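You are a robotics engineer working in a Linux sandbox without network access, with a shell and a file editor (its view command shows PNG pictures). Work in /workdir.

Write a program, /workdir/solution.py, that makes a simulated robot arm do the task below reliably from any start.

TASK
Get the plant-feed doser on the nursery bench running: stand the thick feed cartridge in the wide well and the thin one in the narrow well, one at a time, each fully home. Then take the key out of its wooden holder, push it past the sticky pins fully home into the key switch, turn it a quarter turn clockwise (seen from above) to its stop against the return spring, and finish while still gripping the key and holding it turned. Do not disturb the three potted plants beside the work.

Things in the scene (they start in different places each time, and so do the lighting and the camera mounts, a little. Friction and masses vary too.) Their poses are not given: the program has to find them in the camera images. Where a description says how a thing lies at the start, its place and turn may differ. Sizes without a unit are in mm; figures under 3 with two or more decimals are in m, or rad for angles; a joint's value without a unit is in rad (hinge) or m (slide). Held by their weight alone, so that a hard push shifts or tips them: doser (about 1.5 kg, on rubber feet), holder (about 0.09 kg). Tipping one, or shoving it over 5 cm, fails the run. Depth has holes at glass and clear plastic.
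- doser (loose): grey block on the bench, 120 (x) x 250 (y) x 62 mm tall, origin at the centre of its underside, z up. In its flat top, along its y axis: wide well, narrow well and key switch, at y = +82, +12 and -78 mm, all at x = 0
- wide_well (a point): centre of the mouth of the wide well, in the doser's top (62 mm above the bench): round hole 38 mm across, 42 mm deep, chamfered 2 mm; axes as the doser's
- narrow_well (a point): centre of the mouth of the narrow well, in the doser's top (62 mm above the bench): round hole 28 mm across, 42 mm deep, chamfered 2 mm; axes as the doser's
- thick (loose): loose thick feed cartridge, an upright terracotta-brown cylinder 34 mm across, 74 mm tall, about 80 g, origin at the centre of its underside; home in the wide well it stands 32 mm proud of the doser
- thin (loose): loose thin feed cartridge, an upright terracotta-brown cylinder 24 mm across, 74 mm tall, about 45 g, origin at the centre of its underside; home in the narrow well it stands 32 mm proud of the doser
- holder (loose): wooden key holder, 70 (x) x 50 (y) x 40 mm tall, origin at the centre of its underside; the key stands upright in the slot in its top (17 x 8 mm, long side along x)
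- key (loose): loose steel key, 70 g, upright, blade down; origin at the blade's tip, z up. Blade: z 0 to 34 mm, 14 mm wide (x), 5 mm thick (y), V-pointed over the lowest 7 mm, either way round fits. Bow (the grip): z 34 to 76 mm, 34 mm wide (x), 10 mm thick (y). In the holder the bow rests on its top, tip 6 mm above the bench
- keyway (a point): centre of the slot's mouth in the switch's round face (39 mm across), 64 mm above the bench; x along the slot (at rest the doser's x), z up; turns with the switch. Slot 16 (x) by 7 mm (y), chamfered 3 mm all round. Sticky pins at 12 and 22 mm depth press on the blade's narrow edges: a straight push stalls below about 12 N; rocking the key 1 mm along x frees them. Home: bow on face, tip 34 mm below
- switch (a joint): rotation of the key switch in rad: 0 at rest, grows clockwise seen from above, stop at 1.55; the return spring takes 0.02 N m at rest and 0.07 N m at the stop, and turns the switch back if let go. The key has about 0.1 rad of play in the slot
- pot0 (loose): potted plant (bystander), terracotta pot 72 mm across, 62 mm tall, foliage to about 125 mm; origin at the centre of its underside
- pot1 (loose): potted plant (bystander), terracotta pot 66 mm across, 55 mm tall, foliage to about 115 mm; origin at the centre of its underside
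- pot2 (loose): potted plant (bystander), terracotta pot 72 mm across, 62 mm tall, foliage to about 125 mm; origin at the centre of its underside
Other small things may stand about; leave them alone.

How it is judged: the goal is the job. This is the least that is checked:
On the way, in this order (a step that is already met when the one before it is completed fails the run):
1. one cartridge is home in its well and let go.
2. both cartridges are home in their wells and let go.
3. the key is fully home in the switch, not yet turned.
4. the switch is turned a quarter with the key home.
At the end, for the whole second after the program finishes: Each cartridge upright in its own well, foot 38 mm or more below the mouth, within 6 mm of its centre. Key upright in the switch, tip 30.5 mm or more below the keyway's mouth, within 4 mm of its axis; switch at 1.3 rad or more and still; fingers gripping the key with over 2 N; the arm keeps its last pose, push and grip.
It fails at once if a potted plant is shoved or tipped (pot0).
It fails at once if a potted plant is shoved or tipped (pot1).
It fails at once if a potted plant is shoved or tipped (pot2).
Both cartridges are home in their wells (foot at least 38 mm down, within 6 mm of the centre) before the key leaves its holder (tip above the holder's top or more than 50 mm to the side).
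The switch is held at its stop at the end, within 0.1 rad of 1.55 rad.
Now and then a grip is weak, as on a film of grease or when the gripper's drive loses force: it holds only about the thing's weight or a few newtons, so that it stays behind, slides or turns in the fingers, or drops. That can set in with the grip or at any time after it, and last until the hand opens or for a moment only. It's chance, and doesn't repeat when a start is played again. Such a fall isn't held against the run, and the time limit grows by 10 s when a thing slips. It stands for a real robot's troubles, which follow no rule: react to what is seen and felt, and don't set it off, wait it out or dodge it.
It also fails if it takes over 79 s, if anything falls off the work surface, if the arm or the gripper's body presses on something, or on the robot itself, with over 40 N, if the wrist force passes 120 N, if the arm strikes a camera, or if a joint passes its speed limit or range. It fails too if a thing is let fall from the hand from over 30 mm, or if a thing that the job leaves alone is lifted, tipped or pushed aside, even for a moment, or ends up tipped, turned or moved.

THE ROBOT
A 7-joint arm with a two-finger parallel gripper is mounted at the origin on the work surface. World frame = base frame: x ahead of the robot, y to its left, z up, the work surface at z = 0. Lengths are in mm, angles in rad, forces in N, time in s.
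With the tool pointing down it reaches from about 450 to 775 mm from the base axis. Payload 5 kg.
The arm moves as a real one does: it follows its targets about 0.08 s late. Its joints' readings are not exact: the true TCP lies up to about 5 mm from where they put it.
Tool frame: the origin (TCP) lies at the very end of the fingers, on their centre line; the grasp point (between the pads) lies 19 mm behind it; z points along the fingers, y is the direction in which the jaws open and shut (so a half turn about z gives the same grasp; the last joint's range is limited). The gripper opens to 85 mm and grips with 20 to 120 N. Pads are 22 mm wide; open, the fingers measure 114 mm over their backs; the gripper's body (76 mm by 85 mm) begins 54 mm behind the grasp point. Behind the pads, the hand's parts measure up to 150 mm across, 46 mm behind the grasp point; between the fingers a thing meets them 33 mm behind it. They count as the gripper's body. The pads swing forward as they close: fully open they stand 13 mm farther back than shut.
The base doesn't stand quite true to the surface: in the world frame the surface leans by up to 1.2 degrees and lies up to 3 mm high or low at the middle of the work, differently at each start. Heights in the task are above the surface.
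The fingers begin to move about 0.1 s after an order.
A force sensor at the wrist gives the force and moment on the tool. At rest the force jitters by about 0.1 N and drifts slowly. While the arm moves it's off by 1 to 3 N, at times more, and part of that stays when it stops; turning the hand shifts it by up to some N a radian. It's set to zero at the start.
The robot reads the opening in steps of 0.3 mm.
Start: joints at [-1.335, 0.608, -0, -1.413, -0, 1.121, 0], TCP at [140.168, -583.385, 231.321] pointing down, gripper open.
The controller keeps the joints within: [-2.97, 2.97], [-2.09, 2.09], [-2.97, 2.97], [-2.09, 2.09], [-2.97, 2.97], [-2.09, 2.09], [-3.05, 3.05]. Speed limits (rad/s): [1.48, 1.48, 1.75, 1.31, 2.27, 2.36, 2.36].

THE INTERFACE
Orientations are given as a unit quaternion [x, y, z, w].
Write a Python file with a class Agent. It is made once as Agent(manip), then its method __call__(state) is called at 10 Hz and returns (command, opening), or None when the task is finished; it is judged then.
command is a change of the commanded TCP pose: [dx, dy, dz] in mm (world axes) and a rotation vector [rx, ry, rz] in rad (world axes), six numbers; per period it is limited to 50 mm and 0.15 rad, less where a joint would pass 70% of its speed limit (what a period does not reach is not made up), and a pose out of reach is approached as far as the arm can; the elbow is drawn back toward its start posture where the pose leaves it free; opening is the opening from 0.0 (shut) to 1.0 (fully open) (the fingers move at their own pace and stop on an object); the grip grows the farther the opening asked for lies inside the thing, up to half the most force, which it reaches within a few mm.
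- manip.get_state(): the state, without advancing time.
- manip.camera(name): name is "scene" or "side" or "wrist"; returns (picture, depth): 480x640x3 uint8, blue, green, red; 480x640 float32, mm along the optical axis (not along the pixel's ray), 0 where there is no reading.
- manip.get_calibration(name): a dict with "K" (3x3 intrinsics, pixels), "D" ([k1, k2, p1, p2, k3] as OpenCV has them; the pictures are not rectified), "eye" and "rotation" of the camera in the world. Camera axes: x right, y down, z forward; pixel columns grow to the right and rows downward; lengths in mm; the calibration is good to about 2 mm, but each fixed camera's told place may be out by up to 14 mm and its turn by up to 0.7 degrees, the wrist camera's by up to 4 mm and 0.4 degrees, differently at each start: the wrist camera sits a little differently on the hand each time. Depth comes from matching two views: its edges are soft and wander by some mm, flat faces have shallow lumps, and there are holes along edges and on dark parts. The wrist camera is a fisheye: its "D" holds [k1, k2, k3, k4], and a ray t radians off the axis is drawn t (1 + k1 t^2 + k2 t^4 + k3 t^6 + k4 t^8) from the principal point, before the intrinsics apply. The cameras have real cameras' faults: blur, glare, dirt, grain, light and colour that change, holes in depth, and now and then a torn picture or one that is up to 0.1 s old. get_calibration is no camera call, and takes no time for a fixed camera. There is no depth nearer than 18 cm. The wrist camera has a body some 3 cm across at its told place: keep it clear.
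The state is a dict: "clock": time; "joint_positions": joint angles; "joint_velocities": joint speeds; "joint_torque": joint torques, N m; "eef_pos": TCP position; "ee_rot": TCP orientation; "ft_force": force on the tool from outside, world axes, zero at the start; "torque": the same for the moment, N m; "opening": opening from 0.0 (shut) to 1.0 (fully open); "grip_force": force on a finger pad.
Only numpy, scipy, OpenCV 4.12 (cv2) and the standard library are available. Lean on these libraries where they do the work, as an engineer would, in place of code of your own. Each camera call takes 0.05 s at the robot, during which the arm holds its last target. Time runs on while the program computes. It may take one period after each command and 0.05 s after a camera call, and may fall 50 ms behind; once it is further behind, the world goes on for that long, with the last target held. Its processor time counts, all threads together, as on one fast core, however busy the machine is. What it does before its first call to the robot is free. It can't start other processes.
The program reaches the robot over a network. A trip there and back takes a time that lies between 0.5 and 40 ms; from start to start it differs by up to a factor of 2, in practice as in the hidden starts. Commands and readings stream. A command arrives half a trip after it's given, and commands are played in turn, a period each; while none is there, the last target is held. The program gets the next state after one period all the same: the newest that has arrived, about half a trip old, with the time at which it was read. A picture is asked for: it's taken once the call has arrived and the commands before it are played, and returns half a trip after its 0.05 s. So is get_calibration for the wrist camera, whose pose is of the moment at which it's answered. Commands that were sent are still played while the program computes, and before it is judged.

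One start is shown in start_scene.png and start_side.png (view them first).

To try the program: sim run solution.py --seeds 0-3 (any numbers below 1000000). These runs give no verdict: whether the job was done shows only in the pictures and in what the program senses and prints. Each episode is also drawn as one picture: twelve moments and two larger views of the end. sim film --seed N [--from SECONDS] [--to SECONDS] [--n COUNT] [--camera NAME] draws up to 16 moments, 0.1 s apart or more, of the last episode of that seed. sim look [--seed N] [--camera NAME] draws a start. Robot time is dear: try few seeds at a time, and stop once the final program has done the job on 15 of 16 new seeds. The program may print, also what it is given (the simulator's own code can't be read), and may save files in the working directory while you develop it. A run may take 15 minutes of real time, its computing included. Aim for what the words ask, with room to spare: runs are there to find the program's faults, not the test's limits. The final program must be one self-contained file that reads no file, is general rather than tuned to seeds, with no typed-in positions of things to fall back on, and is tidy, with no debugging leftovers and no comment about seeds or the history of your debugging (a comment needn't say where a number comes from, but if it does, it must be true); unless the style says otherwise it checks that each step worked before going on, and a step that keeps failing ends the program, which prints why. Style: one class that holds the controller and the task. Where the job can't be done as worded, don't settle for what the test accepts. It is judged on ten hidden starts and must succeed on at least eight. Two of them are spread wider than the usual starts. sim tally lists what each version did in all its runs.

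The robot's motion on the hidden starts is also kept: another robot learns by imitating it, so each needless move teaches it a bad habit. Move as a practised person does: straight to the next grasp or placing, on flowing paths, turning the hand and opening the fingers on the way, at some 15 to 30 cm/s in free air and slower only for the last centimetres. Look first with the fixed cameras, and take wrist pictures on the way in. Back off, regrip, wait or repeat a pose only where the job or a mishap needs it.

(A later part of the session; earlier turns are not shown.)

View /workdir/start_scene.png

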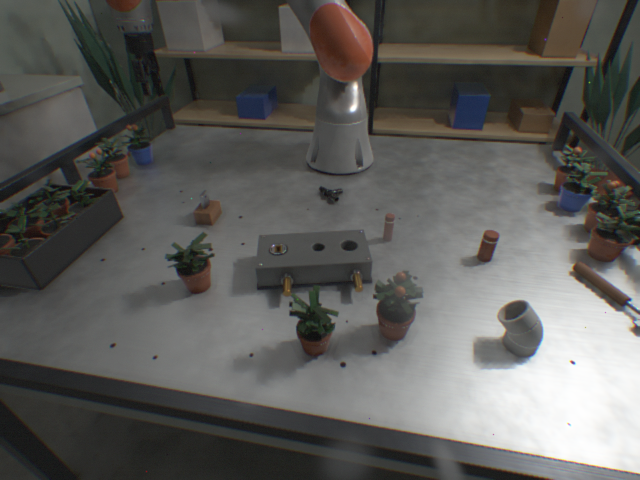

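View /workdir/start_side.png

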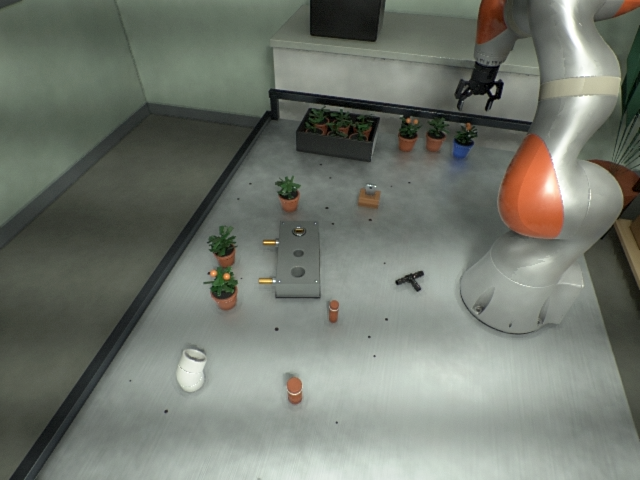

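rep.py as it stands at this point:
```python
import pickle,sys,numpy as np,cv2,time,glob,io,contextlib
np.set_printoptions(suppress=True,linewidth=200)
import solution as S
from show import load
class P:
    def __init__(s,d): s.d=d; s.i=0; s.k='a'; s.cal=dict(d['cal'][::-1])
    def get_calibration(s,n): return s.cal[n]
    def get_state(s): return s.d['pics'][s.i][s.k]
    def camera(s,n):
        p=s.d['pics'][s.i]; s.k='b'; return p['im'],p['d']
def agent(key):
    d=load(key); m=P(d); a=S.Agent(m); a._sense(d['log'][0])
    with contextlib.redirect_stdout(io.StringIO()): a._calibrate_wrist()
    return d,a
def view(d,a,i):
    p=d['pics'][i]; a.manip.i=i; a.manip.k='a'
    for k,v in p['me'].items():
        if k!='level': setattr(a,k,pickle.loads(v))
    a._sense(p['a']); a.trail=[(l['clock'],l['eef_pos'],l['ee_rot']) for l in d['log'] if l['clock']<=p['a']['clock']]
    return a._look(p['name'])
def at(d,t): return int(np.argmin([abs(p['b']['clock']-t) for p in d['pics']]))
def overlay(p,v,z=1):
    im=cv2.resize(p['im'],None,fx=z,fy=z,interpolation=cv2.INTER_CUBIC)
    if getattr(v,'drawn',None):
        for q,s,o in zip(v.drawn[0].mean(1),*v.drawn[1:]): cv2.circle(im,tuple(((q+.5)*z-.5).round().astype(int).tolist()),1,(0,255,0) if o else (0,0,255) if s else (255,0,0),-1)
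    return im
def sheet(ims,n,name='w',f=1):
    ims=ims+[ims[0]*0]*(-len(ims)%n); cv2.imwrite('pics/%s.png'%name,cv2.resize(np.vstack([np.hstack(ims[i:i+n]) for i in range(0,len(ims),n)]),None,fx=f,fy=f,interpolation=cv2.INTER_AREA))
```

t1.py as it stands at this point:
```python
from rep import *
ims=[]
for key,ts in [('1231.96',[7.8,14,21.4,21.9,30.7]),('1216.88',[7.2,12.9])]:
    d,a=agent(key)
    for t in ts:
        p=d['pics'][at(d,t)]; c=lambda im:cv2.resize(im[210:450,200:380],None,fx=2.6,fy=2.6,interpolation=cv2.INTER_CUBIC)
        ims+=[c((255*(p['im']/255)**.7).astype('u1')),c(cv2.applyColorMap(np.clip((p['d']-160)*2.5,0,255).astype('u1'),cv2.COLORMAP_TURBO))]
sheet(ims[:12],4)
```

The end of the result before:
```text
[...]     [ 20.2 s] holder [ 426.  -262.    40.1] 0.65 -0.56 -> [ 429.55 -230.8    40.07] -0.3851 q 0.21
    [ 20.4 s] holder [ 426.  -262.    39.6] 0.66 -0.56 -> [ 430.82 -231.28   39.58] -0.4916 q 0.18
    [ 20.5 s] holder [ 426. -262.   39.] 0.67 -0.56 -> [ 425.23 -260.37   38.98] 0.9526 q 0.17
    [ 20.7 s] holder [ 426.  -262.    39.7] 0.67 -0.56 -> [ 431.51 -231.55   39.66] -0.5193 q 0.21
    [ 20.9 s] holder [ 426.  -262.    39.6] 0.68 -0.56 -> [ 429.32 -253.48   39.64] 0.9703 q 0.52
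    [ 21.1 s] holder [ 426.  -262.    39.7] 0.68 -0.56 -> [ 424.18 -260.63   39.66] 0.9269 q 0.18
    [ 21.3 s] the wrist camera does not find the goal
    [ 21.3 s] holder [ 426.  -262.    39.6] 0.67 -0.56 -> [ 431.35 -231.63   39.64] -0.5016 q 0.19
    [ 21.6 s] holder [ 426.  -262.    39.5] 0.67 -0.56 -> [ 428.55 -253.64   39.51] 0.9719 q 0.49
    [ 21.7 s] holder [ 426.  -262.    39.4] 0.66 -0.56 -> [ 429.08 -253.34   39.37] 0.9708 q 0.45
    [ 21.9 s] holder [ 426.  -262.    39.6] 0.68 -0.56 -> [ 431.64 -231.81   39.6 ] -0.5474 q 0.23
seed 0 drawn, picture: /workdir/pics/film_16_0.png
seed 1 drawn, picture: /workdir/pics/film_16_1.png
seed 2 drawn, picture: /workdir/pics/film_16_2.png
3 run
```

```bash
cd /workdir; ls -la data/r_*; cat > t1.py <<'E'
from rep import *
ims=[]
for key,ts in [('1231.96',[5.0,5.2,5.6,6.7]),('1216.88',[18,19.2]),('1231.36',[19.7,20.9])]:
    d,a=agent(key)
    for t in ts:
        p=d['pics'][at(d,t)]; v=S.Record(drawn=p['drawn']); print(p['b']['clock'],p['b']['eef_pos'])
        ims+=[overlay(p,v),cv2.applyColorMap(np.clip((p['d']-160)*1.5,0,255).astype('u1'),cv2.COLORMAP_TURBO)]
sheet(ims,4,f=.78)
E
python3 t1.py
```

View /workdir/pics/w.png

```text
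-rw-r--r-- 1 agent agent 67108864 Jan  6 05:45 data/r_1216.88_164.95.pkl
-rw-r--r-- 1 agent agent 67108864 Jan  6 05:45 data/r_1231.36_176.22.pkl
-rw-r--r-- 1 agent agent 67108864 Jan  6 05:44 data/r_1231.96_153.17.pkl
5.0917 [527.91282353 342.07037335 107.81078174]
5.2583 [527.86530232 345.19231494  90.86384287]
5.5917 [529.68378877 344.98924126  84.67259113]
6.6333 [528.89600851 344.05700072  86.66359096]
18.1083 [ 513.21617714 -233.25899426  146.75386549]
19.1333 [ 513.82094289 -302.99527188   91.75854165]
19.775 [ 476.18790776 -166.6773116   134.40998491]
20.9833 [ 430.20677707 -230.83279808   79.49112891]
```

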